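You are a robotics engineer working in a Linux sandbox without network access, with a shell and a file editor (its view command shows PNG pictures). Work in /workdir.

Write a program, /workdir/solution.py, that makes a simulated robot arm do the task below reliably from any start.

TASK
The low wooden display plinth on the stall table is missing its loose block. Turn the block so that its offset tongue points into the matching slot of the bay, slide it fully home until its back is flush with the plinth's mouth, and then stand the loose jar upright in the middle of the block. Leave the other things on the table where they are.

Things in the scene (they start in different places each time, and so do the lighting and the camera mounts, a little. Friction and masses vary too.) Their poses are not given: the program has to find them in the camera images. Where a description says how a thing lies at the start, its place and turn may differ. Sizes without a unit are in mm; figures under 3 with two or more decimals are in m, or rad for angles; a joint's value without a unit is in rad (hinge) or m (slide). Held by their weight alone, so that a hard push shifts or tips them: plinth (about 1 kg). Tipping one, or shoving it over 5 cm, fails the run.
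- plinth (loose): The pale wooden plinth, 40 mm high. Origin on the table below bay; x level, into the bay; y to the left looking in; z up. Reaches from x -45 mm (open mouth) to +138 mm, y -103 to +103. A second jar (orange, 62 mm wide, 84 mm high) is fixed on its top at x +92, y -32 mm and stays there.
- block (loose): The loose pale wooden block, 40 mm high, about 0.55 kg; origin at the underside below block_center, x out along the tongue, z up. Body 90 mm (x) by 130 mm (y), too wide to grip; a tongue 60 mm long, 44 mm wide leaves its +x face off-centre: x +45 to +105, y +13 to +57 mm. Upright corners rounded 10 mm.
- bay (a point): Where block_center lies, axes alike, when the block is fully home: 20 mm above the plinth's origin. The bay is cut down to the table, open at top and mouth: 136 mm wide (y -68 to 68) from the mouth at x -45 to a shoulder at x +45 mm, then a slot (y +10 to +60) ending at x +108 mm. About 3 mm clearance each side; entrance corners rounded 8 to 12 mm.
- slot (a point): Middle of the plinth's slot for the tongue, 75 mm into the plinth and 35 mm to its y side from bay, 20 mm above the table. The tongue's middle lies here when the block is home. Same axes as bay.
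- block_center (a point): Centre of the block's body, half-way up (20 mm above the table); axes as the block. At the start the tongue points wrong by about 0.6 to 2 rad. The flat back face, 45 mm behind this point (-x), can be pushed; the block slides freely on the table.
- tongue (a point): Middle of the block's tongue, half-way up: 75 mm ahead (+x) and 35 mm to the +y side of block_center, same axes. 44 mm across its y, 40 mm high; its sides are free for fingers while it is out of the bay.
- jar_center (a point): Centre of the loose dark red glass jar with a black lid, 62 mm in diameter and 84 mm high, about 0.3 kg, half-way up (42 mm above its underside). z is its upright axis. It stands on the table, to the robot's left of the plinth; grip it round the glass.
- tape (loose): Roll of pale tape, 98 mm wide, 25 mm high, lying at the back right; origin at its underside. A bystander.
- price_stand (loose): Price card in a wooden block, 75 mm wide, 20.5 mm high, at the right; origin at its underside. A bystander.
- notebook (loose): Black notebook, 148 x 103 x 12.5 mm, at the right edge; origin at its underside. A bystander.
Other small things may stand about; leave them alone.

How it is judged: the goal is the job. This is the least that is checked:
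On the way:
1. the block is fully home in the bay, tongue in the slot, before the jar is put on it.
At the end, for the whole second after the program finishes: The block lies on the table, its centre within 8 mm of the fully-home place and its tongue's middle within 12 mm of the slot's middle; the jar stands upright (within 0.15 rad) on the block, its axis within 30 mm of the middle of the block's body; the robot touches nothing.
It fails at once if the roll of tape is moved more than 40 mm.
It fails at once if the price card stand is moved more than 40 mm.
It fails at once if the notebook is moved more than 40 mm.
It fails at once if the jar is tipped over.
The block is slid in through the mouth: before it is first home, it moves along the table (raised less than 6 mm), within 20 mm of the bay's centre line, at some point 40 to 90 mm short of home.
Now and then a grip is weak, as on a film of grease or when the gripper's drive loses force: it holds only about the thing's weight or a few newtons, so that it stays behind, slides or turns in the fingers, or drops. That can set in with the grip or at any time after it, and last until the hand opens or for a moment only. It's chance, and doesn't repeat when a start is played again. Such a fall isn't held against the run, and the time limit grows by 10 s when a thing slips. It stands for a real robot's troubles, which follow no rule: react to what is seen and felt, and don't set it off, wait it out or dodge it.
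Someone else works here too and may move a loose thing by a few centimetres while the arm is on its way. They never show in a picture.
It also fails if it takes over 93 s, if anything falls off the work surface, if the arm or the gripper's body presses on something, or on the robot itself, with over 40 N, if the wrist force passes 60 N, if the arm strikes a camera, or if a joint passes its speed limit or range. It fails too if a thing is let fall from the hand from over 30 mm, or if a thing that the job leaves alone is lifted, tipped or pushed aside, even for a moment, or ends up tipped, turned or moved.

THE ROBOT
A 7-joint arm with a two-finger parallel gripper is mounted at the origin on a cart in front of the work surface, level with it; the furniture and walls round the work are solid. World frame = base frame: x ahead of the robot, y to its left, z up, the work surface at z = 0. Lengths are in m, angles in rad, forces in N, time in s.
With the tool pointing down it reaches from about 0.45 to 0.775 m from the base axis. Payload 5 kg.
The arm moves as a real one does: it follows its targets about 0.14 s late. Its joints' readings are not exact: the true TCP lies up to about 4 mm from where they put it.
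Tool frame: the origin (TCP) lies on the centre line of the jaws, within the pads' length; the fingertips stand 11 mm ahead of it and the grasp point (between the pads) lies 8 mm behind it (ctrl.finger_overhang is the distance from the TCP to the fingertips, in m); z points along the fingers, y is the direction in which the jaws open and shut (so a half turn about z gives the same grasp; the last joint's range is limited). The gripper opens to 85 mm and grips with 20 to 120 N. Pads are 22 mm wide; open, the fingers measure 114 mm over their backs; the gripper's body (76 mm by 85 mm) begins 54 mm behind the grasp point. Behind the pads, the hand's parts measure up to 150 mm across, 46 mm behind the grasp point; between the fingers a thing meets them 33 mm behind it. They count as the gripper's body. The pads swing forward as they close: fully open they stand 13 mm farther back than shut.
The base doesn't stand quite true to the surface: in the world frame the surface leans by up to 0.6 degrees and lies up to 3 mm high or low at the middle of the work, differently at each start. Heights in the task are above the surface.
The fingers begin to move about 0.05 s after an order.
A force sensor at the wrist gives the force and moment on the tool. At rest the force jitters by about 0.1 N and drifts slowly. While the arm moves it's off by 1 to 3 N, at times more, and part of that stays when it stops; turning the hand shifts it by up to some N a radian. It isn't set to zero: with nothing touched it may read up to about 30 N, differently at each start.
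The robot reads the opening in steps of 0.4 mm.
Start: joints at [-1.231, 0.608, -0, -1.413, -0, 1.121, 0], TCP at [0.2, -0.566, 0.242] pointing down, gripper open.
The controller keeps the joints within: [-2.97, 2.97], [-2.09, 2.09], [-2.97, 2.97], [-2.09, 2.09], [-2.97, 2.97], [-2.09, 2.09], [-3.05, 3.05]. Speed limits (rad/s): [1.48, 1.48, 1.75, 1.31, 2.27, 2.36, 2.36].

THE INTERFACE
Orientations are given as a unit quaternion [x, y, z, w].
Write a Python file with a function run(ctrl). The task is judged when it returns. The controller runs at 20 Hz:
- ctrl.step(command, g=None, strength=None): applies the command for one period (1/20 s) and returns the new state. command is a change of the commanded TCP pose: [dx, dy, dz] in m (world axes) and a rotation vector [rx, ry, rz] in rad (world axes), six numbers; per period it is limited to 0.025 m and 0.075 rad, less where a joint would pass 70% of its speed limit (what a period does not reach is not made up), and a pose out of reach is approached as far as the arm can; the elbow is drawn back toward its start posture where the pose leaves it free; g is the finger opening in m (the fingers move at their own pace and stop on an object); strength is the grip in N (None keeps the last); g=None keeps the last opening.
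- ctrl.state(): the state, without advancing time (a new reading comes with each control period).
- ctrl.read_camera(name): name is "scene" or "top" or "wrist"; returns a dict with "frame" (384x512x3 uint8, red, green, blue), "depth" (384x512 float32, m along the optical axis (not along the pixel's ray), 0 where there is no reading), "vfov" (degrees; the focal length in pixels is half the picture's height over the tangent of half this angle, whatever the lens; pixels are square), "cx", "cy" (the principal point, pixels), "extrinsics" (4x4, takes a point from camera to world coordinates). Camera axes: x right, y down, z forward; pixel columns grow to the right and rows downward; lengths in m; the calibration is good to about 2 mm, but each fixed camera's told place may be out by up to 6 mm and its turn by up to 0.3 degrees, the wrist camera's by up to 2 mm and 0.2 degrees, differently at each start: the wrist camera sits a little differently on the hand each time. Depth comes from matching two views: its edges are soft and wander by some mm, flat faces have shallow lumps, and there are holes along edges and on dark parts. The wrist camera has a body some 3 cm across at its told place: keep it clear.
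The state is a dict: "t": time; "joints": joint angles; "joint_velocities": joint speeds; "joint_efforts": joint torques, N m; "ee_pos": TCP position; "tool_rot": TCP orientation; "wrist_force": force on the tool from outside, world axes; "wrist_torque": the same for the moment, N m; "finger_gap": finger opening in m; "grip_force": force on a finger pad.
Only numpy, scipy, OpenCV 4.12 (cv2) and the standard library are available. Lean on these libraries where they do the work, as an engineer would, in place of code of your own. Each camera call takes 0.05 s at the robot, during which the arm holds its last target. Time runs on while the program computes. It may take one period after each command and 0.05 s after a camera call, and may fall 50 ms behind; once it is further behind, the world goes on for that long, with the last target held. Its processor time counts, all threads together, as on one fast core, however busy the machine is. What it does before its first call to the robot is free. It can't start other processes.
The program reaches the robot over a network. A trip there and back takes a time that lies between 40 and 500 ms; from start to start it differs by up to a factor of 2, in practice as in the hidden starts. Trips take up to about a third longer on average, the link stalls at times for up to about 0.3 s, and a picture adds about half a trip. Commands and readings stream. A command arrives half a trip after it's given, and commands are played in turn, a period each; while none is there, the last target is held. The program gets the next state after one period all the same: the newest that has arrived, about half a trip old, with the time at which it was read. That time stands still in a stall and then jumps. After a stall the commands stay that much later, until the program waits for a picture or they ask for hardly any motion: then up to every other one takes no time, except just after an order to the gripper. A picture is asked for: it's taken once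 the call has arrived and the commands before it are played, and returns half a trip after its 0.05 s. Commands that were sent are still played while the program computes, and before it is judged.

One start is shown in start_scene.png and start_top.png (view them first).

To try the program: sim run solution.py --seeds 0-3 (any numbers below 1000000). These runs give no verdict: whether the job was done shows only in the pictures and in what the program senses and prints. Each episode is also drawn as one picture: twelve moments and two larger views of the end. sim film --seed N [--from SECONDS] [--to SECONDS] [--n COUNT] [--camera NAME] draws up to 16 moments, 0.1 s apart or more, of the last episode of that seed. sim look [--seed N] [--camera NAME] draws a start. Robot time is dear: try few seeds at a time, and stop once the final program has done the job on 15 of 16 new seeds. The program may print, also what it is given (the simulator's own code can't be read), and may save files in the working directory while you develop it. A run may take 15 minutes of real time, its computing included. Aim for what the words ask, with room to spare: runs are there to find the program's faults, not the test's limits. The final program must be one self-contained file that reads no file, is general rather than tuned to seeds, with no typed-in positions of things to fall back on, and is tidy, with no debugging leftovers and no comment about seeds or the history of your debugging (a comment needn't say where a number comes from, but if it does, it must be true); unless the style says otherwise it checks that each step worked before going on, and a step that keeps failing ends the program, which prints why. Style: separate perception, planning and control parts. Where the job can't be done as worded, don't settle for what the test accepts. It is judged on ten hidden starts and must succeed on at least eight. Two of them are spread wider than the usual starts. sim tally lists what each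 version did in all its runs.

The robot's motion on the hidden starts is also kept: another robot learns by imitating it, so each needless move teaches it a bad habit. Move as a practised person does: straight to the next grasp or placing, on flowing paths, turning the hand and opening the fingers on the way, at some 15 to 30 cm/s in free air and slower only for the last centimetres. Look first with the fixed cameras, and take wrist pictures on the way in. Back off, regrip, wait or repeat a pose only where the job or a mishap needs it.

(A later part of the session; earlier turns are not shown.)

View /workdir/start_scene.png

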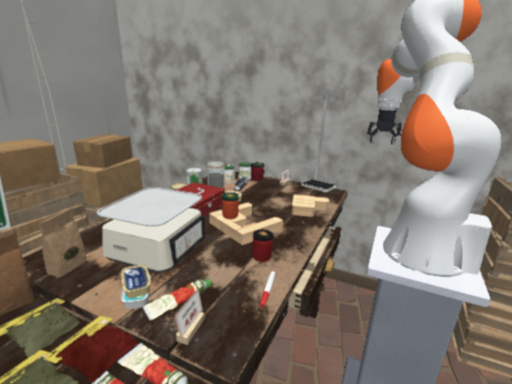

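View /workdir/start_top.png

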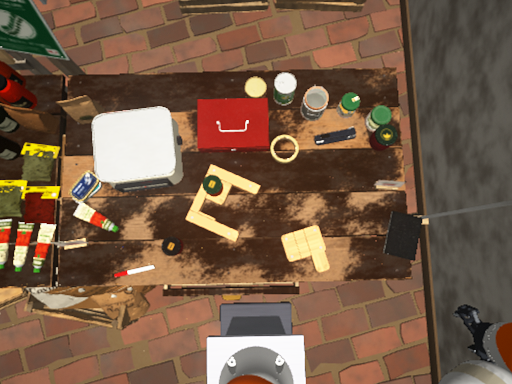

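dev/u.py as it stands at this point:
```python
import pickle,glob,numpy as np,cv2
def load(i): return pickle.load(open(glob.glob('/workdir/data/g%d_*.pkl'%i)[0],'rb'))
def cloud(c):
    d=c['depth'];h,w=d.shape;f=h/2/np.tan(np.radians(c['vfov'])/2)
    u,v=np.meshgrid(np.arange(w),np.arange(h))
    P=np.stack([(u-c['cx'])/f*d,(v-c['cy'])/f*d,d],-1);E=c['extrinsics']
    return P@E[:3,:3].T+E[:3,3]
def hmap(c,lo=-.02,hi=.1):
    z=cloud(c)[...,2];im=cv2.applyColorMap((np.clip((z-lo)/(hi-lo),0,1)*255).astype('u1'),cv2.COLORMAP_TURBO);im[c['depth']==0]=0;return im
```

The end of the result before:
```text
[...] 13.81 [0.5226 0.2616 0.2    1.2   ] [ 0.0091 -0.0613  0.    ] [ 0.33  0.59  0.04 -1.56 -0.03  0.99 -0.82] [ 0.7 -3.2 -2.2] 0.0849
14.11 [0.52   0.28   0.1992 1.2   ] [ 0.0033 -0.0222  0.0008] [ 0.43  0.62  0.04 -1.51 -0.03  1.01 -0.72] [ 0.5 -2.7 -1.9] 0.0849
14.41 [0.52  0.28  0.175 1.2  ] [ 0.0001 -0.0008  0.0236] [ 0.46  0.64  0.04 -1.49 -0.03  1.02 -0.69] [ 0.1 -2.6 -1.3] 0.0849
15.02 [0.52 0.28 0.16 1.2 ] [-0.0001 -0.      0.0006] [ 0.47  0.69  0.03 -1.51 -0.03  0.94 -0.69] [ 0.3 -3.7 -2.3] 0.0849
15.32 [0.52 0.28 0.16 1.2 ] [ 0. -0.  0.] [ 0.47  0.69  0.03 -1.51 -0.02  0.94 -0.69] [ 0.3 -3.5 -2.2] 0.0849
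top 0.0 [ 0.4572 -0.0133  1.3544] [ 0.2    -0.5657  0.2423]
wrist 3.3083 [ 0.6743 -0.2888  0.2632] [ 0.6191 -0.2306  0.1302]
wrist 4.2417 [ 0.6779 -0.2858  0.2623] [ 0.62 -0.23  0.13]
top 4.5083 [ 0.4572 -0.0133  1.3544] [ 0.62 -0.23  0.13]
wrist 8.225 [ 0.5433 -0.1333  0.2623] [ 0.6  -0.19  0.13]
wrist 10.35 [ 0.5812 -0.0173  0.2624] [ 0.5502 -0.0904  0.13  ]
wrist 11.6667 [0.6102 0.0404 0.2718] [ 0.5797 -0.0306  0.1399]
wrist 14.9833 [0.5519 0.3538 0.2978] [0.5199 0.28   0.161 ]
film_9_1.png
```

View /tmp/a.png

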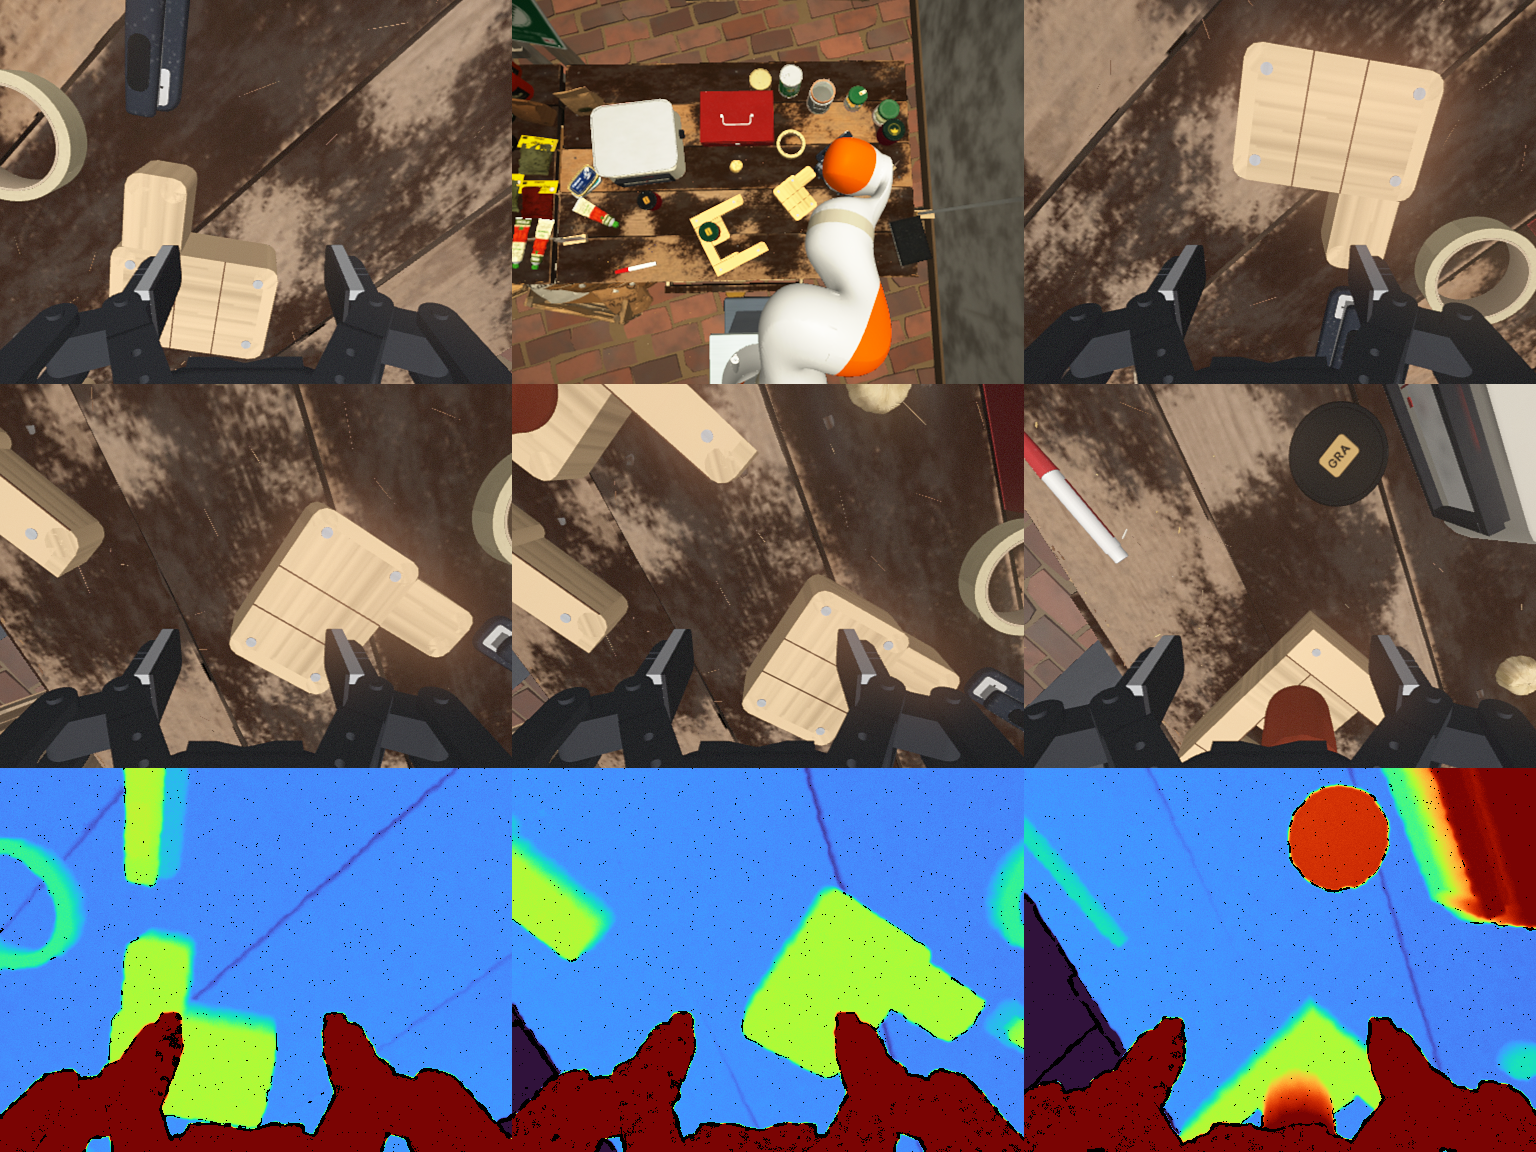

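```bash
cd /workdir; cat > solution.py <<'E'
"""Slide the loose block into the plinth's bay, then stand the loose jar on it.

The block is gripped by its tongue and swung round to the mouth of the bay. The
bay has no room for fingers, so the hand lets go there and pushes the block home
with both fingers on its back. Last, the jar is carried round the fixed one and
set on the block. The top camera gives the layout; the wrist camera measures each
thing just before it is touched and checks the result afterwards.

A planar pose is (x, y, angle). A hand pose is (x, y, z, yaw, pitch): yaw is the
heading of the tool's x axis, the camera's side; pitch leans the wrist that way.
"""
from collections import namedtuple

import cv2
import numpy as np
from scipy.interpolate import BSpline
from scipy.ndimage import distance_transform_edt, map_coordinates
from scipy.optimize import least_squares
from scipy.spatial.transform import Rotation

cv2.setNumThreads(1)


class Failure(Exception):
    """A step that cannot be completed; the message says why."""


# ==================================================================== geometry

def wrap(angle):
    return (angle + np.pi) % (2 * np.pi) - np.pi


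def heading(angle):
    return np.stack([np.cos(angle), np.sin(angle)], -1)


def to_world(pose, points):
    """Points given in the frame of a planar pose, in the world. Broadcasts."""
    pose, points = np.asarray(pose, float), np.asarray(points, float)
    c, s = np.cos(pose[..., 2]), np.sin(pose[..., 2])
    x, y = points[..., 0], points[..., 1]
    return np.stack([pose[..., 0] + c * x - s * y, pose[..., 1] + s * x + c * y], -1)


def to_local(pose, points):
    return to_world((0, 0, -pose[2]), np.asarray(points) - pose[:2])


def compose(frame, pose):
    return np.r_[to_world(frame, pose[:2]), frame[2] + pose[2]]


def relative(frame, pose):
    return np.r_[to_local(frame, pose[:2]), wrap(pose[2] - frame[2])]


class Shape:
    """Outline of a wooden part, from its corners (mm) in counter-clockwise order."""

    def __init__(self, corners):
        self.corners = np.array(corners) / 1000
        self.radius = np.linalg.norm(self.corners, axis=1).max()
        points, normals = [], []
        for a, b in zip(self.corners, np.roll(self.corners, -1, 0)):
            length = np.linalg.norm(b - a)
            along = (b - a) / length
            for s in np.arange(0.010, length - 0.009, EDGE_STEP):  # corners are rounded
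                points.append(a + s * along)
                normals.append((along[1], -along[0]))
        self.points, self.normals = np.array(points), np.array(normals)


EDGE_STEP = 0.003
BLOCK = Shape([(-45, -65), (45, -65), (45, 13), (105, 13), (105, 57), (45, 57), (45, 65), (-45, 65)])
PLINTH = Shape([(-45, -103), (138, -103), (138, 103), (-45, 103), (-45, 68), (45, 68),
                (45, 60), (108, 60), (108, 10), (45, 10), (45, -68), (-45, -68)])
WOOD_HEIGHT = 0.040
BLOCK_BACK = -0.045
TONGUE_Y, TONGUE_WIDTH = 0.035, 0.044
JAR_RADIUS, JAR_HEIGHT = 0.031, 0.084
FIXED_JAR = np.array([0.092, -0.032])  # in the plinth's frame

# Maps cover the arm's reach in front of the base; rows run along x, columns along y.
CELL = 0.004
MAP_ORIGIN = np.array([0.16, -0.72])
MAP_SIZE = (200, 360)


def to_cells(xy):
    return (np.asarray(xy) - MAP_ORIGIN) / CELL


def from_cells(cells):
    return np.asarray(cells) * CELL + MAP_ORIGIN


def disc(radius):
    size = 2 * round(radius / CELL) + 1
    return cv2.getStructuringElement(cv2.MORPH_ELLIPSE, (size, size))


def fill(cells, size):
    mask = np.zeros(size, np.uint8)
    return cv2.fillPoly(mask, [np.round(cells[:, ::-1] * 16).astype(np.int32)], 1, shift=4)


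def footprint(shape, pose, grow=0.0):
    return cv2.dilate(fill(to_cells(to_world(pose, shape.corners)), MAP_SIZE), disc(grow)) > 0


MAP_XY = from_cells(np.indices(MAP_SIZE).transpose(1, 2, 0))


def within(centre, radius):
    return np.linalg.norm(MAP_XY - centre, axis=-1) < radius


# ================================================================== perception

class View:
    """One picture: its points in the world, the table's plane, and a height map."""

    ARM_HEIGHT = 0.17  # in the top view, whatever is higher over the work is the arm

    def __init__(self, picture, shift=(0, 0), hand=None):
        """`shift` corrects the camera's place; `hand` is the TCP for a wrist picture."""
        depth = picture["depth"]
        rows, cols = depth.shape
        self.focal = rows / 2 / np.tan(np.radians(picture["vfov"]) / 2)
        self.centre = np.array([picture["cx"], picture["cy"]])
        self.axes = picture["extrinsics"][:3, :3]
        self.eye = picture["extrinsics"][:3, 3] + np.r_[shift, 0]
        self.green = picture["frame"][..., 1].astype(np.float32)
        depth = cv2.medianBlur(depth, 5)
        u = (np.arange(cols, dtype=np.float32) - self.centre[0]) / self.focal
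        v = (np.arange(rows, dtype=np.float32)[:, None] - self.centre[1]) / self.focal
        rays = np.dstack([u * depth, v * depth, depth]).astype(np.float32)
        self.points = cv2.transform(rays, np.c_[self.axes, self.eye])
        self.valid = depth > 0
        self.plane = self._fit_table()
        self.height = self.points[..., 2] - self.table(self.points)
        ceiling = self.ARM_HEIGHT if hand is None else hand[2] - 0.012
        self.robot = (self.valid & (self.points[..., 2] > ceiling)).astype(np.uint8)
        self.clear = self.valid & (cv2.dilate(self.robot, np.ones((9, 9), np.uint8)) == 0)
        self.map = self.rasterise(self.height)

    def _fit_table(self):
        points = self.points[::4, ::4][self.valid[::4, ::4]].astype(float)
        reach = np.hypot(points[:, 0], points[:, 1])
        points = points[(np.abs(points[:, 2]) < 0.02) & (reach > 0.3) & (reach < 0.95)]
        if len(points) < 200:
            raise Failure("the table is not in the picture")
        design = np.c_[points[:, :2], np.ones(len(points))]
        error = points[:, 2] - np.median(points[:, 2])
        for _ in range(4):
            near = np.abs(error) < 3 * np.median(np.abs(error)) + 0.0005
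            plane = np.linalg.lstsq(design[near], points[near, 2], rcond=None)[0]
            error = points[:, 2] - design @ plane
        return plane

    def table(self, xy):
        """Height of the table's surface in the world."""
        xy = np.asarray(xy)
        return xy[..., 0] * self.plane[0] + xy[..., 1] * self.plane[1] + self.plane[2]

    def rasterise(self, image):
        """Mean of an image's values in each map cell; NaN where nothing was seen."""
        cells = np.rint(to_cells(self.points[..., :2])).astype(int)
        row, col = cells[..., 0], cells[..., 1]
        keep = self.clear & (row >= 0) & (row < MAP_SIZE[0]) & (col >= 0) & (col < MAP_SIZE[1])
        index, size = (row * MAP_SIZE[1] + col)[keep], MAP_SIZE[0] * MAP_SIZE[1]
        count = np.bincount(index, minlength=size)
        total = np.bincount(index, image[keep], size)
        return np.where(count > 0, total / np.maximum(count, 1), np.nan).reshape(MAP_SIZE)

    def sample(self, image, xy, height):
        """An image's values at a 2-D array of places `height` above the table; NaN off it."""
        local = (np.dstack([xy, self.table(xy) + height]) - self.eye) @ self.axes
        pixels = (local[..., :2] / local[..., 2:] * self.focal + self.centre).astype(np.float32)
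        return cv2.remap(image.astype(np.float32, copy=False), pixels, None, cv2.INTER_LINEAR,
                         borderMode=cv2.BORDER_CONSTANT, borderValue=np.nan)


def match_shape(evidence, shape, angles, centre, reach):
    """Pose at which a shape best covers positive evidence and is ringed by negative."""
    half, span = int(shape.radius / CELL) + 5, int(reach / CELL)
    row, col = np.rint(to_cells(centre)).astype(int)
    size = 2 * (half + span) + 1
    window = cv2.getRectSubPix(np.pad(evidence, 1), (size, size), (float(col + 1), float(row + 1)))
    ring = disc(0.012)
    best_score, best_pose = -np.inf, None
    for angle in angles:
        inside = fill(to_world((0, 0, angle), shape.corners) / CELL + half, (2 * half + 1,) * 2)
        template = 2 * inside.astype(np.float32) - cv2.dilate(inside, ring)
        _, score, _, at = cv2.minMaxLoc(cv2.matchTemplate(window, template, cv2.TM_CCORR))
        if score > best_score:
            best_score = score
            best_pose = np.r_[from_cells((row + at[1] - span, col + at[0] - span)), angle]
    return best_pose


def fit_outline(view, shape, pose):
    """Refine a pose on the bright-to-dark edges of the top face; None if they do not fit."""
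    hidden = (view.robot > 0) | (view.valid & (view.height > WOOD_HEIGHT + 0.015))
    hidden = cv2.dilate(hidden.astype(np.uint8), np.ones((5, 5), np.uint8))
    green = np.where(hidden > 0, np.float32(np.nan), view.green)
    pixel = (view.eye[2] - WOOD_HEIGHT) / view.focal
    step = 0.00025
    lag = max(2, round(pixel / step))
    pose = pose.copy()
    for window, tolerance in ((0.010, 0.003), (0.005, 0.0015), (0.0025, 0.001)):
        points, normals = to_world(pose, shape.points), to_world((0, 0, pose[2]), shape.normals)
        count = round(window / step) + lag
        offsets = np.arange(-count, count + 1) * step
        profile = view.sample(green, points[:, None] + offsets[:, None] * normals[:, None], WOOD_HEIGHT)
        seen = np.isfinite(profile).all(1)
        drop = np.nan_to_num(profile[:, :-2 * lag] - profile[:, 2 * lag:])
        drop *= np.nan_to_num(profile[:, :-2 * lag]) / 255
        peak = drop.max(1, keepdims=True)
        near = np.abs(np.arange(drop.shape[1]) - drop.argmax(1)[:, None]) <= lag
        weight = np.maximum(drop - 0.5 * peak, 0) * near + 1e-9
        error = weight @ offsets[lag:-lag] / weight.sum(1)
        use = seen & (peak[:, 0] > 10)
        if use.sum() < 20:
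            return None
        arm = points - pose[:2]
        design = np.c_[normals, (arm[:, 0] * normals[:, 1] - arm[:, 1] * normals[:, 0]) / shape.radius]
        design, error = design[use], error[use]
        change = np.zeros(3)
        for _ in range(6):
            trust = 1 / (1 + ((error - design @ change) / tolerance) ** 2)
            change = np.linalg.solve((design.T * trust) @ design + 0.01 * np.eye(3), (design.T * trust) @ error)
        pose += change / (1, 1, shape.radius)
    agree = design[np.abs(error - design @ change) < 0.0015]
    pinned = np.linalg.eigvalsh(agree.T @ agree)[0] > 1.5
    return pose if pinned and len(agree) > max(30, 0.45 * seen.sum()) else None


def find_part(view, shape, guess=None, reach=0.06, turn=0.45, ignore=None):
    """Pose of the block or plinth near a guess, or anywhere without one; None if not seen."""
    wood = np.abs(view.map - WOOD_HEIGHT) < 0.012
    evidence = wood.astype(np.float32) - (view.map < WOOD_HEIGHT - 0.012)
    if ignore is not None:
        evidence[ignore] = np.minimum(evidence[ignore], 0)
    if guess is None:
        middle = from_cells(np.array(MAP_SIZE) / 2)
        guess = match_shape(evidence, shape, np.arange(0, 2 * np.pi, 0.2), middle, 0.55)
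        reach, turn = 0.03, 0.2
    elif turn > 1:
        guess = match_shape(evidence, shape, np.arange(0, 2 * np.pi, 0.15), guess[:2], reach)
        reach, turn = 0.03, 0.2
    angles = guess[2] + np.arange(-turn, turn + 0.01, 0.05)
    return fit_outline(view, shape, match_shape(evidence, shape, angles, guess[:2], reach))


def spot_jar(view, plinth, near=None):
    """Rough place (x, y, height of its foot) of the loose jar, by its round dark lid; or None."""
    dark = view.rasterise(view.green) < 110
    fixed = within(to_world(plinth, FIXED_JAR), JAR_RADIUS + 0.008)
    if near is None:
        region = within((0, 0), 0.85) & (MAP_XY[..., 1] > plinth[1] - 0.1)
    else:
        region = within(near[:2], 0.15)
    lid, ring = disc(0.024), disc(0.048)
    best_score, best = 0.35, None
    for foot in (0.0, WOOD_HEIGHT):
        level = (np.abs(view.map - foot - JAR_HEIGHT) < 0.012) & ~fixed
        inside = cv2.filter2D(level.astype(np.float32), -1, lid) / lid.sum()
        spill = cv2.filter2D(level.astype(np.float32), -1, ring) / lid.sum() - inside
        black = cv2.filter2D((level & dark).astype(np.float32), -1, lid) / lid.sum()
        score = (0.5 * (inside + black) - 0.5 * np.maximum(spill - 0.8, 0)) * region
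        if score.max() > best_score:
            best_score = score.max()
            best = np.r_[MAP_XY[score > 0.97 * best_score].mean(0), foot]
    return best


def fit_lid(view, jar):
    """Place of the standing jar from the rim of its lid in a wrist picture; or None."""
    near = view.clear & (np.linalg.norm(view.points[..., :2] - jar[:2], axis=-1) < JAR_RADIUS + 0.012)
    lid = near & (np.abs(view.height - jar[2] - JAR_HEIGHT) < 0.004)
    if lid.sum() < 500:
        return None
    rim = cv2.convexHull(view.points[lid][:, :2].astype(np.float32))[:, 0].astype(float)
    fit = least_squares(lambda c: np.linalg.norm(rim - c, axis=1) - JAR_RADIUS, jar[:2],
                        loss="soft_l1", f_scale=0.001)
    return np.r_[fit.x, jar[2]] if np.median(np.abs(fit.fun)) < 0.003 else None


def held_lid(view, hand):
    """Centre and upward normal of the lid of the jar between the fingers; or None."""
    offset = view.points[::2, ::2][view.valid[::2, ::2]] - hand[:3]
    local = offset @ hand_rotation(hand).as_matrix()
    between = (np.abs(local[:, 1]) < 0.016) & (np.abs(local[:, 0]) < 0.045)
    points = offset[between & (local[:, 2] > -0.044) & (local[:, 2] < 0.02)].astype(float)
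    if len(points) < 150:
        return None
    # The lid is the plane that holds the most points.
    triples = points[np.random.default_rng(0).integers(len(points), size=(60, 3))]
    normals = np.cross(triples[:, 1] - triples[:, 0], triples[:, 2] - triples[:, 0])
    normals /= np.linalg.norm(normals, axis=1, keepdims=True) + 1e-12
    on = np.abs(points @ normals.T - np.sum(normals * triples[:, 0], 1)) < 0.0015
    lid = points[on[:, np.argmax(on.sum(0) * (np.abs(normals[:, 2]) > 0.75))]]
    if len(lid) < 150:
        return None
    normal = np.linalg.eigh(np.cov(lid.T))[1][:, 0]
    normal *= np.sign(normal[2])
    # The lid's edge on the camera's side is always in view; the fingers centre it sideways.
    sideways = np.r_[heading(hand[3] + np.pi / 2), 0]
    forward = np.cross(sideways, normal)
    centre = lid.mean(0)
    centre += forward * (np.percentile(lid @ forward, 99) - JAR_RADIUS - centre @ forward)
    return hand[:3] + centre - sideways * (centre @ sideways), normal


def register(top, wrist):
    """Shift that lays the top view on a wrist view, by the table's grain; zero if unclear."""
    cell, span = 0.002, 10
    grid = wrist.eye[:2] + cell * (np.indices((240, 240)).transpose(1, 2, 0) - 120)
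    bare = wrist.sample(wrist.clear & (np.abs(wrist.height) < 0.004), grid, 0) > 0.99
    bare &= top.sample(top.height, grid, 0) < 0.008
    close = cv2.GaussianBlur(np.nan_to_num(wrist.sample(wrist.green, grid, 0)), (0, 0), 1)
    mask = cv2.erode(bare.astype(np.uint8), np.ones((7, 7), np.uint8))
    inner = np.s_[span:-span, span:-span]
    if mask[inner].sum() < 1500:
        return np.zeros(2)
    far = np.nan_to_num(top.sample(top.green, grid, 0))
    score = cv2.matchTemplate(far, close[inner], cv2.TM_CCOEFF_NORMED, mask=mask[inner])
    score = cv2.resize(np.nan_to_num(score), None, fx=4, fy=4, interpolation=cv2.INTER_CUBIC)
    _, best, _, at = cv2.minMaxLoc(score)
    return cell * (span - (np.array(at[::-1]) - 1.5) / 4) if best > 0.6 else np.zeros(2)


class Scene:
    """What is known of the table: poses of the parts, and a height map of all else."""

    def __init__(self, top):
        self.top = top
        self.shift = np.zeros(2)
        self.surface = top
        self.plinth = self.block = self.jar = None
        self.others = np.zeros(MAP_SIZE)

    def survey(self, top):
        """Find everything afresh in a top view that the arm does not cover."""
        self.plinth = find_part(top, PLINTH)
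        if self.plinth is None:
            raise Failure("the plinth is not to be seen")
        self.block = find_part(top, BLOCK, ignore=footprint(PLINTH, self.plinth))
        self.jar = spot_jar(top, self.plinth)
        if self.block is None or self.jar is None:
            raise Failure("the %s is not to be seen" % ("block" if self.block is None else "upright jar"))
        self.remap(top)

    def align(self, wrist):
        """Take the top camera's mounting error out of what it has measured."""
        self.shift = register(self.top, wrist)
        for pose in (self.plinth, self.block, self.jar):
            pose[:2] += self.shift
        self.others = cv2.warpAffine(self.others, np.c_[np.eye(2), self.shift[::-1] / CELL], MAP_SIZE[::-1])

    def remap(self, view):
        seen = np.isfinite(view.map)
        self.others[seen] = view.map[seen]
        parts = footprint(BLOCK, self.block, 0.012) | footprint(PLINTH, self.plinth, 0.012)
        self.others[parts] = 0

    def glance(self, top):
        """Follow a plinth or bystander that was moved. True if the plinth was."""
        plinth = find_part(top, PLINTH, self.plinth, ignore=footprint(BLOCK, self.block))
        moved = plinth is not None and np.abs(relative(self.plinth, plinth) / (0.008, 0.008, 0.04)).max() > 1
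        if moved:
            self.plinth = plinth
        self.remap(top)
        return moved

    def inspect(self, wrist):
        """Measure block and plinth in a wrist view. Returns whether each was seen."""
        self.surface = wrist
        plinth = find_part(wrist, PLINTH, self.plinth, ignore=footprint(BLOCK, self.block))
        if plinth is not None:
            self.plinth = plinth
        taken = footprint(PLINTH, self.plinth)
        block = find_part(wrist, BLOCK, self.block, ignore=taken)
        if block is None:
            block = find_part(wrist, BLOCK, self.block, 0.14, np.pi, taken)
        if block is not None:
            self.others[footprint(BLOCK, self.block, 0.012)] = 0
            self.block = block
            self.remap(wrist)
        return block is not None, plinth is not None

    def heights(self):
        """Height map of everything but the block."""
        heights = np.maximum(self.others, WOOD_HEIGHT * footprint(PLINTH, self.plinth))
        heights[within(to_world(self.plinth, FIXED_JAR), JAR_RADIUS)] = WOOD_HEIGHT + JAR_HEIGHT
        return heights

    def table(self, xy):
        return float(self.surface.table(xy[:2]))


# ==================================================================== planning

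PERIOD = 0.05
SHOULDER, UPPER_ARM, FOREARM, TOOL = 0.36, 0.42, 0.40, 0.288
WRIST_NEAR, WRIST_FAR = 0.422, 0.800  # usable distances from shoulder to wrist
TWIST_LIMIT = 2.8                     # usable range of the last joint
JOINT_SPEEDS = 0.58 * np.array([1.48, 1.48, 1.31, 2.27, 2.36, 2.36])  # all but the third joint
TURN_SPEED, ACCELERATION = 1.35, 0.7
FAST, CARRY, DRAG, PUSH, SLOW = 0.28, 0.20, 0.17, 0.07, 0.06

OPEN, TONGUE_OPENING = 0.085, 0.066
PAD_HALF_WIDTH = 0.011
LOW_GRIP_Z, JAR_GRIP_Z = 0.020, 0.050  # TCP above the underside of the block and of the jar
LOOK_Z, JAR_LOOK_Z = 0.13, 0.17
TONGUE_GRIP = np.array([0.070, TONGUE_Y])
STAGING = np.array([-0.140, 0.0, 0.0])  # block at the mouth, the fingers still outside it
ENTRY_X = -0.095                        # block about to bring its body between the walls
PUSH_POINT = np.array([BLOCK_BACK - PAD_HALF_WIDTH, 0.004])

Way = namedtuple("Way", "pose speed blend", defaults=(0.0,))
Drag = namedtuple("Drag", "flip pitch turn bends")


def hand_rotation(pose):
    pose = np.asarray(pose)
    return Rotation.from_euler("ZYX", np.stack([pose[..., 3], pose[..., 4], np.full_like(pose[..., 3], np.pi)], -1))


def wrist_offset(poses):
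    """Wrist centre as seen from the shoulder."""
    lean = TOOL * np.sin(poses[..., 4:]) * heading(poses[..., 3])
    return poses[..., :3] + np.concatenate([lean, TOOL * np.cos(poses[..., 4:]) - SHOULDER], -1)


def reachable_rotations(poses):
    """Hand rotations, leant outward where the elbow could not fold far enough."""
    wrist = wrist_offset(poses)
    short = np.maximum(WRIST_NEAR - np.linalg.norm(wrist, axis=1), 0)
    tangent = np.c_[heading(np.arctan2(wrist[:, 1], wrist[:, 0]) + np.pi / 2), np.zeros(len(poses))]
    return Rotation.from_rotvec(tangent * short[:, None] / TOOL) * hand_rotation(poses)


def joint_angles(positions, rotations):
    """All joints but the third, with the elbow straight up."""
    wrist = positions - TOOL * rotations.apply((0, 0, 1)) - (0, 0, SHOULDER)
    reach = np.linalg.norm(wrist, axis=1)
    elbow = np.arccos(np.clip((reach ** 2 - UPPER_ARM ** 2 - FOREARM ** 2) / (2 * UPPER_ARM * FOREARM), -1, 1))
    base = np.arctan2(wrist[:, 1], wrist[:, 0])
    shoulder = np.arccos(wrist[:, 2] / reach) - np.arctan2(FOREARM * np.sin(elbow), UPPER_ARM + FOREARM * np.cos(elbow))
    forearm = Rotation.from_euler("ZY", np.c_[base, shoulder + elbow])
    hand = (forearm.inv() * rotations * Rotation.from_rotvec((0, 0, np.pi))).as_euler("ZYZ")
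    return np.c_[base, shoulder, -elbow, np.unwrap(hand, axis=0)]


def twist(poses):
    """Yaw from the arm's own direction: about what the last joint has to give."""
    return poses[..., 3] - np.arctan2(poses[..., 1], poses[..., 0])


def route(start, ways):
    """Dense path (poses, speeds) through waypoints, each corner rounded by its blend."""
    corners = [np.asarray(start, float)] + [np.asarray(way.pose, float) for way in ways]
    poses, speeds = [corners[0][None]], [[ways[0].speed]]
    for i, way in enumerate(ways, 1):
        enter = leave = corner = corners[i]
        if i < len(ways):
            back, ahead = poses[-1][-1] - corner, corners[i + 1] - corner
            enter = corner + back * min(0.95, way.blend / (np.linalg.norm(back[:3]) + 1e-9))
            leave = corner + ahead * min(0.6, way.blend / (np.linalg.norm(ahead[:3]) + 1e-9))
        poses.append(np.linspace(poses[-1][-1], enter, 41)[1:])
        speeds.append(np.full(40, way.speed))
        if i < len(ways):
            t = np.linspace(0, 1, 21)[1:, None]
            poses.append((1 - t) ** 2 * enter + 2 * t * (1 - t) * corner + t ** 2 * leave)
            speeds.append(np.linspace(way.speed, ways[i].speed, 20))
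    return np.vstack(poses), np.concatenate(speeds)


def schedule(poses, speeds):
    """Poses one period apart, from rest to rest, within speed and acceleration limits."""
    metric = poses * (1, 1, 1, 0.12, 0.12)
    arc = np.r_[0, np.cumsum(np.linalg.norm(np.diff(metric, axis=0), axis=1))]
    if arc[-1] < 1e-4:
        return poses[-1:]
    grid, step = np.linspace(0, arc[-1], int(arc[-1] / 0.002) + 4, retstep=True)

    def resample(values, at):
        return np.column_stack([np.interp(at, arc, column) for column in values.T])

    def rate(values):
        return np.gradient(values, step, axis=0)

    path = resample(poses, grid)
    joints = joint_angles(path[:, :3], reachable_rotations(path))
    slowness = np.max([np.linalg.norm(rate(path[:, :3]), axis=1) / np.interp(grid, arc, speeds),
                       np.linalg.norm(rate(path[:, 3:]), axis=1) / TURN_SPEED,
                       np.abs(rate(joints) / JOINT_SPEEDS).max(1),
                       np.sqrt(np.linalg.norm(rate(rate(resample(metric, grid))), axis=1) / ACCELERATION)], 0)
    squared = 1 / slowness ** 2
    squared[[0, -1]] = 0
    ramp = 2 * ACCELERATION * grid
    squared = np.minimum(np.minimum.accumulate(squared - ramp) + ramp,
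                         np.minimum.accumulate((squared + ramp)[::-1])[::-1] - ramp)
    speed = np.sqrt(np.maximum(squared, 0))
    time = np.r_[0, np.cumsum(2 * step / (speed[1:] + speed[:-1]))]
    ticks = np.linspace(0, time[-1], int(time[-1] / PERIOD) + 2)[1:]
    return resample(poses, np.interp(ticks, time, grid))


def hand_clearance(heights, place, z, yaw, opening):
    """Sideways room round an upright hand that comes down to `z` above the table."""
    near = within(place[:2], 0.15) & (heights > z - 0.015)
    if not near.any():
        return np.inf
    local, top = to_local(np.r_[place[:2], yaw], MAP_XY[near]), heights[near] - z
    boxes = ((0.0, 0.013, opening / 2 + 0.015, -0.015),  # centre x, half sizes, underside
             (0.0, 0.020, opening / 2 + 0.033, 0.010),
             (0.0, 0.040, 0.045, 0.050),
             (0.065, 0.035, 0.020, 0.105))
    room = np.inf
    for centre, half_x, half_y, underside in boxes:
        gap = np.abs(local[top > underside] - (centre, 0)) - (half_x, half_y)
        if len(gap):
            room = min(room, (np.linalg.norm(np.maximum(gap, 0), axis=1) + np.minimum(gap.max(1), 0)).min())
    return room


def look_pose(target, yaw, z, lead=0.03):
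    """Hand pose from which the wrist camera sees a place clear of the fingers."""
    return np.r_[target[:2] - lead * heading(yaw), z, yaw, 0]


def distance_field(occupied):
    return CELL * (distance_transform_edt(~occupied) - distance_transform_edt(occupied) + 0.5 - ~occupied)


class DragPlanner:
    """Short, smooth slide of the gripped block to the mouth that keeps clear of everything."""

    SAMPLES, BENDS = 26, 3
    TIME = np.linspace(0, 1, SAMPLES)
    KNOTS = np.r_[[0] * 3, np.linspace(0, 1, BENDS), [1] * 3]
    OUTLINE = np.vstack([BLOCK.points[::7], BLOCK.corners, TONGUE_GRIP + [
        (x, y) for x in (-0.012, 0.012) for y in (-0.044, 0.044)]])
    KNUCKLES = TONGUE_GRIP + np.array([(0, -0.07), (0, 0.07), (-0.04, 0), (0.04, 0)])

    def __init__(self, scene):
        self.start, self.goal = scene.block, compose(scene.plinth, STAGING)
        raised = cv2.morphologyEx((scene.others > 0.007).astype(np.uint8), cv2.MORPH_OPEN, np.ones((2, 2), np.uint8))
        off_table = cv2.morphologyEx((scene.others < -0.03).astype(np.uint8), cv2.MORPH_CLOSE, disc(0.012))
        off_table = cv2.erode(off_table, disc(0.028))
        self.fields = ((distance_field((raised | off_table) > 0), self.OUTLINE, 0.025),
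                       (distance_field(footprint(PLINTH, scene.plinth)), self.OUTLINE, 0.014),
                       (distance_field(scene.heights() > 0.06), self.KNUCKLES, 0.020))

    def basis(self, time):
        return BSpline.design_matrix(time, self.KNOTS, 3).toarray()[:, 1:-1]

    def block_path(self, drag, time, basis):
        """Block poses: the grip goes straight and turns evenly, plus the drag's bends."""
        turn = drag.turn + wrap(self.goal[2] - self.start[2] - drag.turn)
        first = np.r_[to_world(self.start, TONGUE_GRIP), self.start[2]]
        last = np.r_[to_world(self.goal, TONGUE_GRIP), self.start[2] + turn]
        grip = first + time[:, None] * (last - first) + basis @ drag.bends.reshape(-1, 3) * (1, 1, 10)
        return np.c_[to_world(grip, -TONGUE_GRIP), grip[:, 2]]

    @staticmethod
    def hand_path(drag, blocks):
        hands = np.c_[to_world(blocks, TONGUE_GRIP), np.full(len(blocks), LOW_GRIP_Z),
                      blocks[:, 2] + np.pi * drag.flip, np.full(len(blocks), drag.pitch * (-1) ** drag.flip)]
        hands[:, 3] += wrap(twist(hands[0])) - twist(hands[0])
        return hands

    def intrusions(self, drag, blocks):
        """How far each watched point comes inside its margin, and the wrist outside its reach."""
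        parts = []
        for field, points, margin in self.fields:
            cells = to_cells(to_world(blocks[:, None], points)).reshape(-1, 2)
            room = map_coordinates(field, cells.T, order=1, mode="nearest").reshape(len(blocks), -1)
            parts.append(np.maximum(np.minimum(margin, np.maximum(room[[0, -1]].min(), 0.006)) - room, 0))
        reach = np.linalg.norm(wrist_offset(self.hand_path(drag, blocks)), axis=1)[:, None]
        return np.hstack(parts + [2 * np.maximum(np.maximum(WRIST_NEAR - reach, reach - WRIST_FAR), 0)])

    def refine(self, drag, effort=20):
        """Locally best bends. Returns the drag and its worst intrusion."""
        basis = self.basis(self.TIME)

        def residuals(bends):
            blocks = self.block_path(drag._replace(bends=bends), self.TIME, basis)
            steps = np.diff(np.c_[to_world(blocks, TONGUE_GRIP), 0.1 * blocks[:, 2]], axis=0)
            return np.r_[steps.ravel(), 3 * np.diff(steps, axis=0).ravel(),
                         3 * np.linalg.norm(self.intrusions(drag, blocks), axis=1)]

        fit = least_squares(residuals, drag.bends, x_scale=0.03, max_nfev=effort, ftol=3e-3)
        drag = drag._replace(bends=fit.x)
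        return drag, self.intrusions(drag, self.block_path(drag, self.TIME, basis)).max()

    def grips(self, turn):
        """Ways to hold the tongue that keep the arm in range through a turn, best first."""
        found = []
        for pitch in (0, 0.12, -0.12, 0.24, -0.24, 0.35):
            for flip in (0, 1):
                drag = Drag(flip, pitch, turn, np.zeros(3 * self.BENDS))
                hands = self.hand_path(drag, self.block_path(drag, self.TIME, self.basis(self.TIME)))
                joints = joint_angles(hands[:, :3], hand_rotation(hands))
                excess = max(np.abs(joints[:, -1]).max(), np.abs(twist(hands)).max()) - TWIST_LIMIT
                short = WRIST_NEAR - np.linalg.norm(wrist_offset(hands[[0, -1]]), axis=1).min()
                if excess < 0:
                    found.append((500 * max(short, 0) + 5 * abs(pitch) + 0.3 * abs(twist(hands[0])), drag))
        return [drag for _, drag in sorted(found, key=lambda entry: entry[0])]

    def plan(self, guess=None):
        """Try the simplest slides first, and take the first that is clear."""
        turn = wrap(self.goal[2] - self.start[2])
        out = -heading(self.goal[2])
        side = heading(self.goal[2] + np.pi / 2)
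        tries = [guess] if guess else []
        for angle in (turn, turn - 2 * np.pi * np.sign(turn)):
            for drag in self.grips(angle)[:1]:
                for detour in (0 * out, out, out + side, out - side):
                    tries.append(drag._replace(bends=np.tile(np.r_[0.06 * detour, 0], self.BENDS)))
        best, least = None, 0.014
        for drag in tries:
            drag, intrusion = self.refine(drag)
            if intrusion < least:
                best, least = drag, intrusion
            if least < 0.006:
                break
        if best is None:
            raise Failure("no clear way to slide the block to the mouth")
        return best

    def hands(self, drag):
        time = np.linspace(0, 1, 200)
        return self.hand_path(drag, self.block_path(drag, time, self.basis(time)))


def is_home(seat):
    """`seat` is the block's pose in the plinth's frame."""
    return seat[0] > -0.003 and abs(seat[1]) < 0.006 and abs(seat[2]) < 0.08


def can_push(seat):
    """Whether a two-finger push can steer the block between the walls from here."""
    run_up = max(ENTRY_X - seat[0], 0)
    if seat[0] > ENTRY_X:
        return abs(seat[1]) < 0.012 and abs(seat[2]) < 0.2
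    tongue_y = to_world(seat, (0.105, 0.057))[1]
    return run_up < 0.1 and abs(seat[1]) < 0.004 + 0.2 * run_up and abs(seat[2]) < 0.04 + 2 * run_up and tongue_y < 0.07


def push_ways(scene, hand):
    """Down behind the block, then forward: lined up by the walls, and on until it is home."""
    plinth = scene.plinth
    seat = relative(plinth, scene.block)
    yaw = hand[3] + wrap(2 * (plinth[2] - hand[3])) / 2

    def behind(pose, gap=0.0, z=LOW_GRIP_Z):
        xy = to_world(compose(plinth, pose), PUSH_POINT - (gap, 0))
        return np.r_[xy, scene.table(xy) + z, yaw + pose[2], 0]

    lined_up = np.array([max(ENTRY_X, seat[0] / 2), 0, 0])
    down = [Way(behind(seat, 0.016, 0.085), FAST, 0.04), Way(behind(seat, 0.014), 0.14, 0.012),
            Way(behind(seat, 0.001), PUSH, 0.002)]
    forward = [Way(behind(lined_up), 1.3 * PUSH, 0.01), Way(behind(np.zeros(3), 0.012), PUSH),
               Way(behind(np.zeros(3), -0.001), PUSH / 2)]
    return down + forward


def jar_yaws(scene, yaw_now):
    """Yaws for taking and for placing the jar: room for the hand first, then the least turning."""
    heights = scene.heights()
    heights[within(scene.jar[:2], JAR_RADIUS + 0.010) & ~footprint(PLINTH, scene.plinth)] = 0

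    def best(place, z, start):
        def cost(yaw):
            room = hand_clearance(heights, place, z, yaw, OPEN)
            return abs(yaw - start) + 200 * max(0.02 - room, 0)
        yaws = start + np.arange(-15, 16) * 0.15
        return min(yaws[np.abs(yaws - np.arctan2(place[1], place[0])) < TWIST_LIMIT], key=cost)

    take = best(scene.jar, scene.jar[2] + JAR_GRIP_Z, yaw_now)
    return take, best(scene.block, WOOD_HEIGHT + JAR_GRIP_Z, take)


def carry_ways(scene, hand, yaw):
    """Up with the jar, and low over the plinth round the fixed jar to above the block."""
    target = scene.block[:2]
    z = scene.table(target) + WOOD_HEIGHT + JAR_GRIP_Z + 0.022
    fixed = to_world(scene.plinth, FIXED_JAR)
    heights = scene.heights()
    heights[within(hand[:2], JAR_RADIUS + 0.012) | within(fixed, JAR_RADIUS + 0.012)] = 0
    tall = distance_field(heights > WOOD_HEIGHT + 0.012)
    across = heading(np.arctan2(*(target - hand[:2])[::-1]) + np.pi / 2)
    t = np.linspace(0, 1, 30)[:, None]
    options = []
    for along in (0.5, 0.7, 0.85):
        for bulge in np.arange(-0.24, 0.241, 0.02):
            middle = hand[:2] + along * (target - hand[:2]) + bulge * across
            curve = (1 - t) ** 2 * hand[:2] + 2 * t * (1 - t) * middle + t ** 2 * target
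            room = np.minimum(np.linalg.norm(curve - fixed, axis=1) - JAR_RADIUS,
                              map_coordinates(tall, to_cells(curve).T, order=1, mode="nearest"))
            tight = np.maximum(0.062 - room, 0).sum()
            near_base = np.maximum(WRIST_NEAR - 0.02 - np.linalg.norm(curve, axis=1), 0).sum()
            length = np.linalg.norm(np.diff(curve, axis=0), axis=1).sum()
            options.append((length + 5 * tight + near_base, curve))
    curve = min(options, key=lambda option: option[0])[1]
    poses = np.c_[curve, np.full(len(t), z), hand[3] + (yaw - hand[3]) * t, 0 * t]
    first = np.argmax(np.linalg.norm(curve - curve[0], axis=1) > 0.035)
    return [Way(poses[0], CARRY, 0.025)] + [Way(pose, CARRY, 0.02) for pose in poses[max(first, 1):]]


def placing_pose(scene, hand, lid, normal):
    """Hand pose that stands the jar, as it sits in the fingers, upright on the block's middle."""
    lean = np.arctan2(normal[:2] @ heading(hand[3]), normal[2])
    pose = np.r_[hand[:4], hand[4] - lean]
    correction = hand_rotation(pose) * hand_rotation(hand).inv()
    top = scene.table(scene.block) + WOOD_HEIGHT + JAR_HEIGHT + 0.0005
    pose[:3] = np.r_[scene.block[:2], top] - correction.apply(lid - hand[:3])
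    return pose


# ===================================================================== control

class Arm:
    """Streams hand poses to the controller and keeps track of the commanded one."""

    FORCE_LIMIT = 22.0

    def __init__(self, ctrl):
        self.ctrl = ctrl
        self.state = ctrl.state()
        self.rotation = Rotation.from_quat(self.state["tool_rot"])
        self.pose = np.r_[self.state["ee_pos"], self.rotation.as_euler("ZYX")[:2]]
        self.start = self.pose.copy()

    @property
    def gap(self):
        return self.state["finger_gap"]

    def step(self, pose, rotation, **fingers):
        turn = (rotation * self.rotation.inv()).as_rotvec()
        self.state = self.ctrl.step(np.r_[pose[:3] - self.pose[:3], turn], **fingers)
        self.pose, self.rotation = pose, rotation

    def hold(self, **fingers):
        self.step(self.pose, self.rotation, **fingers)

    def follow(self, poses, speeds, opening=None, alarm=None):
        """Run along a path. False if a hard contact or `alarm(state)` stopped it early."""
        poses = schedule(poses, speeds)
        rotations = reachable_rotations(poses)
        rest = self.state["wrist_force"]
        for i, pose in enumerate(poses):
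            self.step(pose, rotations[i], g=opening)
            if np.linalg.norm(self.state["wrist_force"] - rest) > self.FORCE_LIMIT:
                back = np.argmin(np.linalg.norm(poses[:i + 1, :3] - self.state["ee_pos"], axis=1))
                for j in range(i - 1, max(back - 3, 0) - 1, -1):
                    self.step(poses[j], rotations[j])
                return False
            if alarm is not None and alarm(self.state):
                return False
        return True

    def move(self, ways, opening=None, alarm=None):
        return self.follow(*route(self.pose, ways), opening, alarm)

    def picture(self, name):
        picture = self.ctrl.read_camera(name)
        self.state = self.ctrl.state()
        return picture

    def resync(self):
        """At rest, take up whatever the controller left undone of the commands."""
        if np.abs(self.state["joint_velocities"]).max() < 0.01:
            if np.linalg.norm(self.state["ee_pos"] - self.pose[:3]) > 0.002:
                self.pose = np.r_[self.state["ee_pos"], self.pose[3:]]
            self.rotation = Rotation.from_quat(self.state["tool_rot"])

    def gripped(self, width):
        """Wait for the closing fingers to stop. True if they stopped on something that wide."""
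        for _ in range(40):
            before = self.state
            self.hold()
            still = self.state["t"] > before["t"] and abs(self.gap - before["finger_gap"]) < 0.0005
            if self.gap < width - 0.008 or (still and self.state["grip_force"] > 1):
                break
        return abs(self.gap - width) < 0.005

    def release(self, opening):
        """Open the fingers; the commands that follow are played after they have let go."""
        for _ in range(5):
            self.hold(g=opening)

    def above(self, z):
        return np.r_[self.pose[:2], max(z, self.pose[2]), self.pose[3:]]


class Job:
    """The steps of the task, each checked before the next."""

    BLOCK_TRIES, JAR_TRIES = 7, 4
    BLOCK_STRENGTH, JAR_STRENGTH = 40.0, 24.0

    def __init__(self, ctrl):
        self.arm = Arm(ctrl)
        top = View(self.arm.picture("top"))
        self.scene = Scene(top)
        self.scene.survey(top)

    def top_view(self):
        return View(self.arm.picture("top"), self.scene.shift)

    def look_from(self, pose, opening=None):
        """Go to a pose, rising first if the fingers are among things, and take a wrist view."""
        arm = self.arm
        ways = [Way(pose, FAST)]
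        if arm.pose[2] < pose[2] - 0.02:
            ways.insert(0, Way(arm.above(pose[2] - 0.015), FAST, 0.035))
        if not arm.move(ways, opening):
            raise Failure("the hand met something on its way")
        view = View(arm.picture("wrist"), hand=arm.pose)
        arm.resync()
        return view

    def survey_again(self):
        """Clear the top camera's view and find everything afresh."""
        print("lost sight of a thing; looking with the top camera")
        self.arm.move([Way(self.arm.above(0.24), FAST, 0.06), Way(self.arm.start, FAST)])
        self.scene.survey(self.top_view())

    def look_at_block(self, yaw):
        middle = to_world(self.scene.block, (0.025, 0.015))
        return self.look_from(look_pose(middle, yaw, LOOK_Z), TONGUE_OPENING)

    def look_at_bay(self, x, z=LOOK_Z):
        """Measure block and plinth together, looking at `x` along the bay."""
        pose = look_pose(to_world(self.scene.plinth, (x, 0.01)), self.arm.pose[3], z, 0.025)
        if not all(self.scene.inspect(self.look_from(pose))):
            self.survey_again()

    def grasp_yaw(self):
        planner = DragPlanner(self.scene)
        drag = planner.plan()
        return drag, planner.hands(drag)[0, 3]

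    # ---- the block

    def approach_block(self):
        """First way in: plan the slide, and measure the block from above it."""
        drag, yaw = self.grasp_yaw()
        view = self.look_at_block(yaw)
        self.scene.align(view)
        if not self.scene.inspect(view)[0]:
            self.survey_again()
            return None
        return drag

    def turn_block(self, drag):
        """Take the tongue and swing the block round to the mouth."""
        arm, scene = self.arm, self.scene
        planner = DragPlanner(scene)
        if drag is None or np.abs(twist(planner.hands(drag))).max() > TWIST_LIMIT + 0.1:
            drag = planner.plan()
        grasp = planner.hands(drag)[0]
        if np.linalg.norm(grasp[:2] - arm.pose[:2]) > 0.15 or abs(grasp[3] - arm.pose[3]) > 1:
            if not scene.inspect(self.look_at_block(grasp[3]))[0]:
                raise Failure("the wrist camera does not find the block")
            grasp = DragPlanner(scene).hands(drag)[0]
        room = hand_clearance(scene.heights(), grasp, LOW_GRIP_Z, grasp[3], TONGUE_OPENING)
        opening = TONGUE_OPENING + 2 * min(room - 0.005, 0)
        if opening < TONGUE_WIDTH + 0.006:
            raise Failure("no room for the fingers beside the tongue")
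        grasp[2] += scene.table(grasp)
        if not arm.move([Way(grasp + (0, 0, 0.065, 0, 0), FAST, 0.03), Way(grasp + (0, 0, 0.015, 0, 0), 0.12),
                         Way(grasp, SLOW)], opening):
            print("the fingers met something beside the tongue")
            return self.find_block_again()
        arm.hold(g=0.0, strength=self.BLOCK_STRENGTH)
        scene.glance(self.top_view())
        planner = DragPlanner(scene)
        hands = planner.hands(planner.refine(drag, 8)[0])
        if not arm.gripped(TONGUE_WIDTH):
            print("the tongue is not between the fingers")
            return self.find_block_again()
        # Easing the block's weight keeps it from being pressed into a table that leans.
        progress = np.linspace(0, 1, len(hands))
        hands[:, 2] += scene.surface.table(hands) + 0.0015 * (np.minimum(20 * progress, 1) + progress)
        held = arm.gap
        arrived = arm.follow(hands, np.full(len(hands), DRAG), alarm=lambda s: abs(s["finger_gap"] - held) > 0.003)
        reached = hands[-1] if arrived else hands[np.argmin(np.linalg.norm(hands[:, :3] - arm.state["ee_pos"], axis=1))]
        scene.block = compose(np.r_[reached[:2], reached[3] - np.pi * drag.flip], np.r_[-TONGUE_GRIP, 0])
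        if not arrived:
            print("the block slipped in the fingers")
            return self.find_block_again()
        arm.release(TONGUE_OPENING)
        self.look_at_bay(-0.085)

    def find_block_again(self):
        self.arm.release(TONGUE_OPENING)
        if not self.scene.inspect(self.look_at_block(self.arm.pose[3]))[0]:
            self.survey_again()

    def push_block(self):
        """Push the block home with both fingers on its back."""
        arm, scene = self.arm, self.scene
        if not arm.move(push_ways(scene, arm.pose), TONGUE_OPENING):
            print("the push met resistance")
        reached = to_local(scene.plinth, arm.pose[:2])[0] - PUSH_POINT[0]
        scene.block = compose(scene.plinth, np.array([min(reached, 0), 0, 0]))
        self.look_at_bay(-0.025, JAR_LOOK_Z - 0.02)

    def seat_block(self, drag=None):
        for attempt in range(self.BLOCK_TRIES + 1):
            seat = relative(self.scene.plinth, self.scene.block)
            if is_home(seat):
                return
            if attempt == self.BLOCK_TRIES:
                raise Failure("the block does not go home; it is %.0f mm short" % (-1000 * seat[0]))
            if can_push(seat):
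                self.push_block()
            else:
                self.turn_block(drag)
            drag = None

    # ---- the jar

    def measure_jar(self, yaw):
        scene = self.scene
        for _ in range(2):
            view = self.look_from(look_pose(scene.jar, yaw, JAR_LOOK_Z + scene.jar[2]), OPEN)
            rough = spot_jar(view, scene.plinth, scene.jar)
            jar = None if rough is None else fit_lid(view, rough)
            if jar is not None:
                scene.jar = jar
                scene.remap(view)
                return view
            self.survey_again()
        raise Failure("the wrist camera does not find the jar standing")

    def jar_in_place(self):
        scene = self.scene
        return scene.jar[2] > 0 and np.linalg.norm(scene.jar[:2] - scene.block[:2]) < 0.015

    def move_jar(self):
        """Take the jar and stand it on the block; the result is left to be checked."""
        arm, scene = self.arm, self.scene
        view = self.measure_jar(jar_yaws(scene, arm.pose[3])[0])
        take, place = jar_yaws(scene, arm.pose[3])
        grasp = np.r_[scene.jar[:2], view.table(scene.jar) + scene.jar[2] + JAR_GRIP_Z, take, 0]
        if not arm.move([Way(grasp + (0, 0, 0.075, 0, 0), FAST, 0.025), Way(grasp + (0, 0, 0.015, 0, 0), 0.12),
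                         Way(grasp, SLOW)]):
            print("the fingers met something beside the jar")
            return
        arm.hold(g=0.0, strength=self.JAR_STRENGTH)
        seat = relative(scene.plinth, scene.block)
        if scene.glance(self.top_view()):
            scene.block = compose(scene.plinth, seat)
        ways = carry_ways(scene, grasp, place)
        held = None
        if arm.gripped(2 * JAR_RADIUS) and arm.move(ways, alarm=lambda s: s["finger_gap"] < 2 * JAR_RADIUS - 0.012):
            held = held_lid(View(arm.picture("wrist"), hand=arm.pose), arm.pose)
        scene.others[within(scene.jar[:2], JAR_RADIUS + 0.012)] = 0
        if held is None:
            print("the jar is not in the fingers")
            scene.jar[:2] = arm.state["ee_pos"][:2]
        else:
            pose = placing_pose(scene, arm.pose, *held)
            arm.move([Way(pose + (0, 0, 0.006, 0, 0), SLOW, 0.003), Way(pose, SLOW / 2)])
            scene.jar = np.r_[scene.block[:2], WOOD_HEIGHT]
        arm.release(OPEN)

    def place_jar(self):
        for _ in range(self.JAR_TRIES):
            self.move_jar()
            view = self.measure_jar(self.arm.pose[3])
            if self.jar_in_place():
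                self.scene.inspect(view)
                return
        raise Failure("the jar does not stay on the block")


def run(ctrl):
    try:
        job = Job(ctrl)
        job.seat_block(job.approach_block())
        job.place_jar()
        print("done: the block is home and the jar stands on it")
    except Failure as failure:
        print("stopped:", failure)
E
cd dev; cat > t1.py <<'E'
import sys,time;sys.path.insert(0,'/workdir')
from u import *
import solution as S
np.set_printoptions(linewidth=200,precision=4,suppress=True)
def draw(sc,pl=None,drag=None):
    im=cv2.applyColorMap((np.clip((sc.others+.02)/.1,0,1)*255).astype('u1'),cv2.COLORMAP_BONE);im[sc.others>.007]=(0,0,200);im[sc.others<-.03]=(120,0,0)
    im=cv2.resize(im,None,fx=2,fy=2,interpolation=0)
    def poly(sh,p,c):cv2.polylines(im,[(S.to_cells(S.to_world(p,sh.corners))[:,::-1]*2+.5).round().astype('i4')],True,c)
    poly(S.PLINTH,sc.plinth,(0,255,255))
    if drag:
        t=np.linspace(0,1,8)
        for b in pl.block_path(drag,t,pl.basis(t)):poly(S.BLOCK,b,(0,200,0))
    poly(S.BLOCK,sc.block,(255,255,255))
    cv2.circle(im,tuple((S.to_cells(sc.jar[:2])[::-1]*2).astype(int)),15,(255,255,0))
    return im[::-1,::-1][:,80:640]
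if __name__=='__main__':
  ims=[]
  for i in range(8):
    d=load(i);t=time.process_time();v=S.View(d['top']);t1=time.process_time();sc=S.Scene(v);sc.survey(v);t2=time.process_time()
    pl=S.DragPlanner(sc);dr=pl.plan();t3=time.process_time()
    print(i,sc.plinth,sc.block,sc.jar,dr[:3],np.round([t1-t,t2-t1,t3-t2],3),pl.refine(dr)[1])
    ims.append(draw(sc,pl,dr))
  cv2.imwrite('/tmp/a.png',np.vstack([np.hstack(ims[:3]),np.hstack(ims[3:6]),np.hstack(ims[5:8])]))
  log,pics=pickle.load(open('/workdir/data/probe.pkl','rb'))
  v=S.View(pics[0][1]);sc=S.Scene(v);sc.survey(v);print(sc.plinth,sc.block,sc.jar);p0,b0=sc.plinth.copy(),sc.block.copy()
  for n,c,s in pics[1:]:
    t=time.process_time()
    if n=='top': w=S.View(c);print('top',S.find_part(w,S.PLINTH,p0));continue
    w=S.View(c,hand=s['ee_pos']);t1=time.process_time();r=S.register(v,w);t2=time.process_time();sc.plinth,sc.block=p0.copy(),b0.copy();ok=sc.inspect(w)
    print(r,ok,sc.plinth-p0,sc.block-b0,w.plane,np.round([t1-t,t2-t1,time.process_time()-t2],3))
  j=S.spot_jar(w,sc.plinth,sc.jar);print(j,S.fit_lid(w,j))
  R=np.linalg.norm(w.points[...,:2]-S.fit_lid(w,j)[:2],axis=-1);m=(R<.04)&(abs(w.height-.084)<.004);print(np.percentile(R[m],[90,99,100]),np.median(w.height[m]))
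  lg=np.array([np.r_[s['ee_pos'],s['tool_rot'],s['joints']] for c,s in log[::40]]);print(S.joint_angles(lg[:,:3],S.Rotation.from_quat(lg[:,3:7])),lg[:,7:])
E
OMP_NUM_THREADS=1 OPENBLAS_NUM_THREADS=1 python3 t1.py
```

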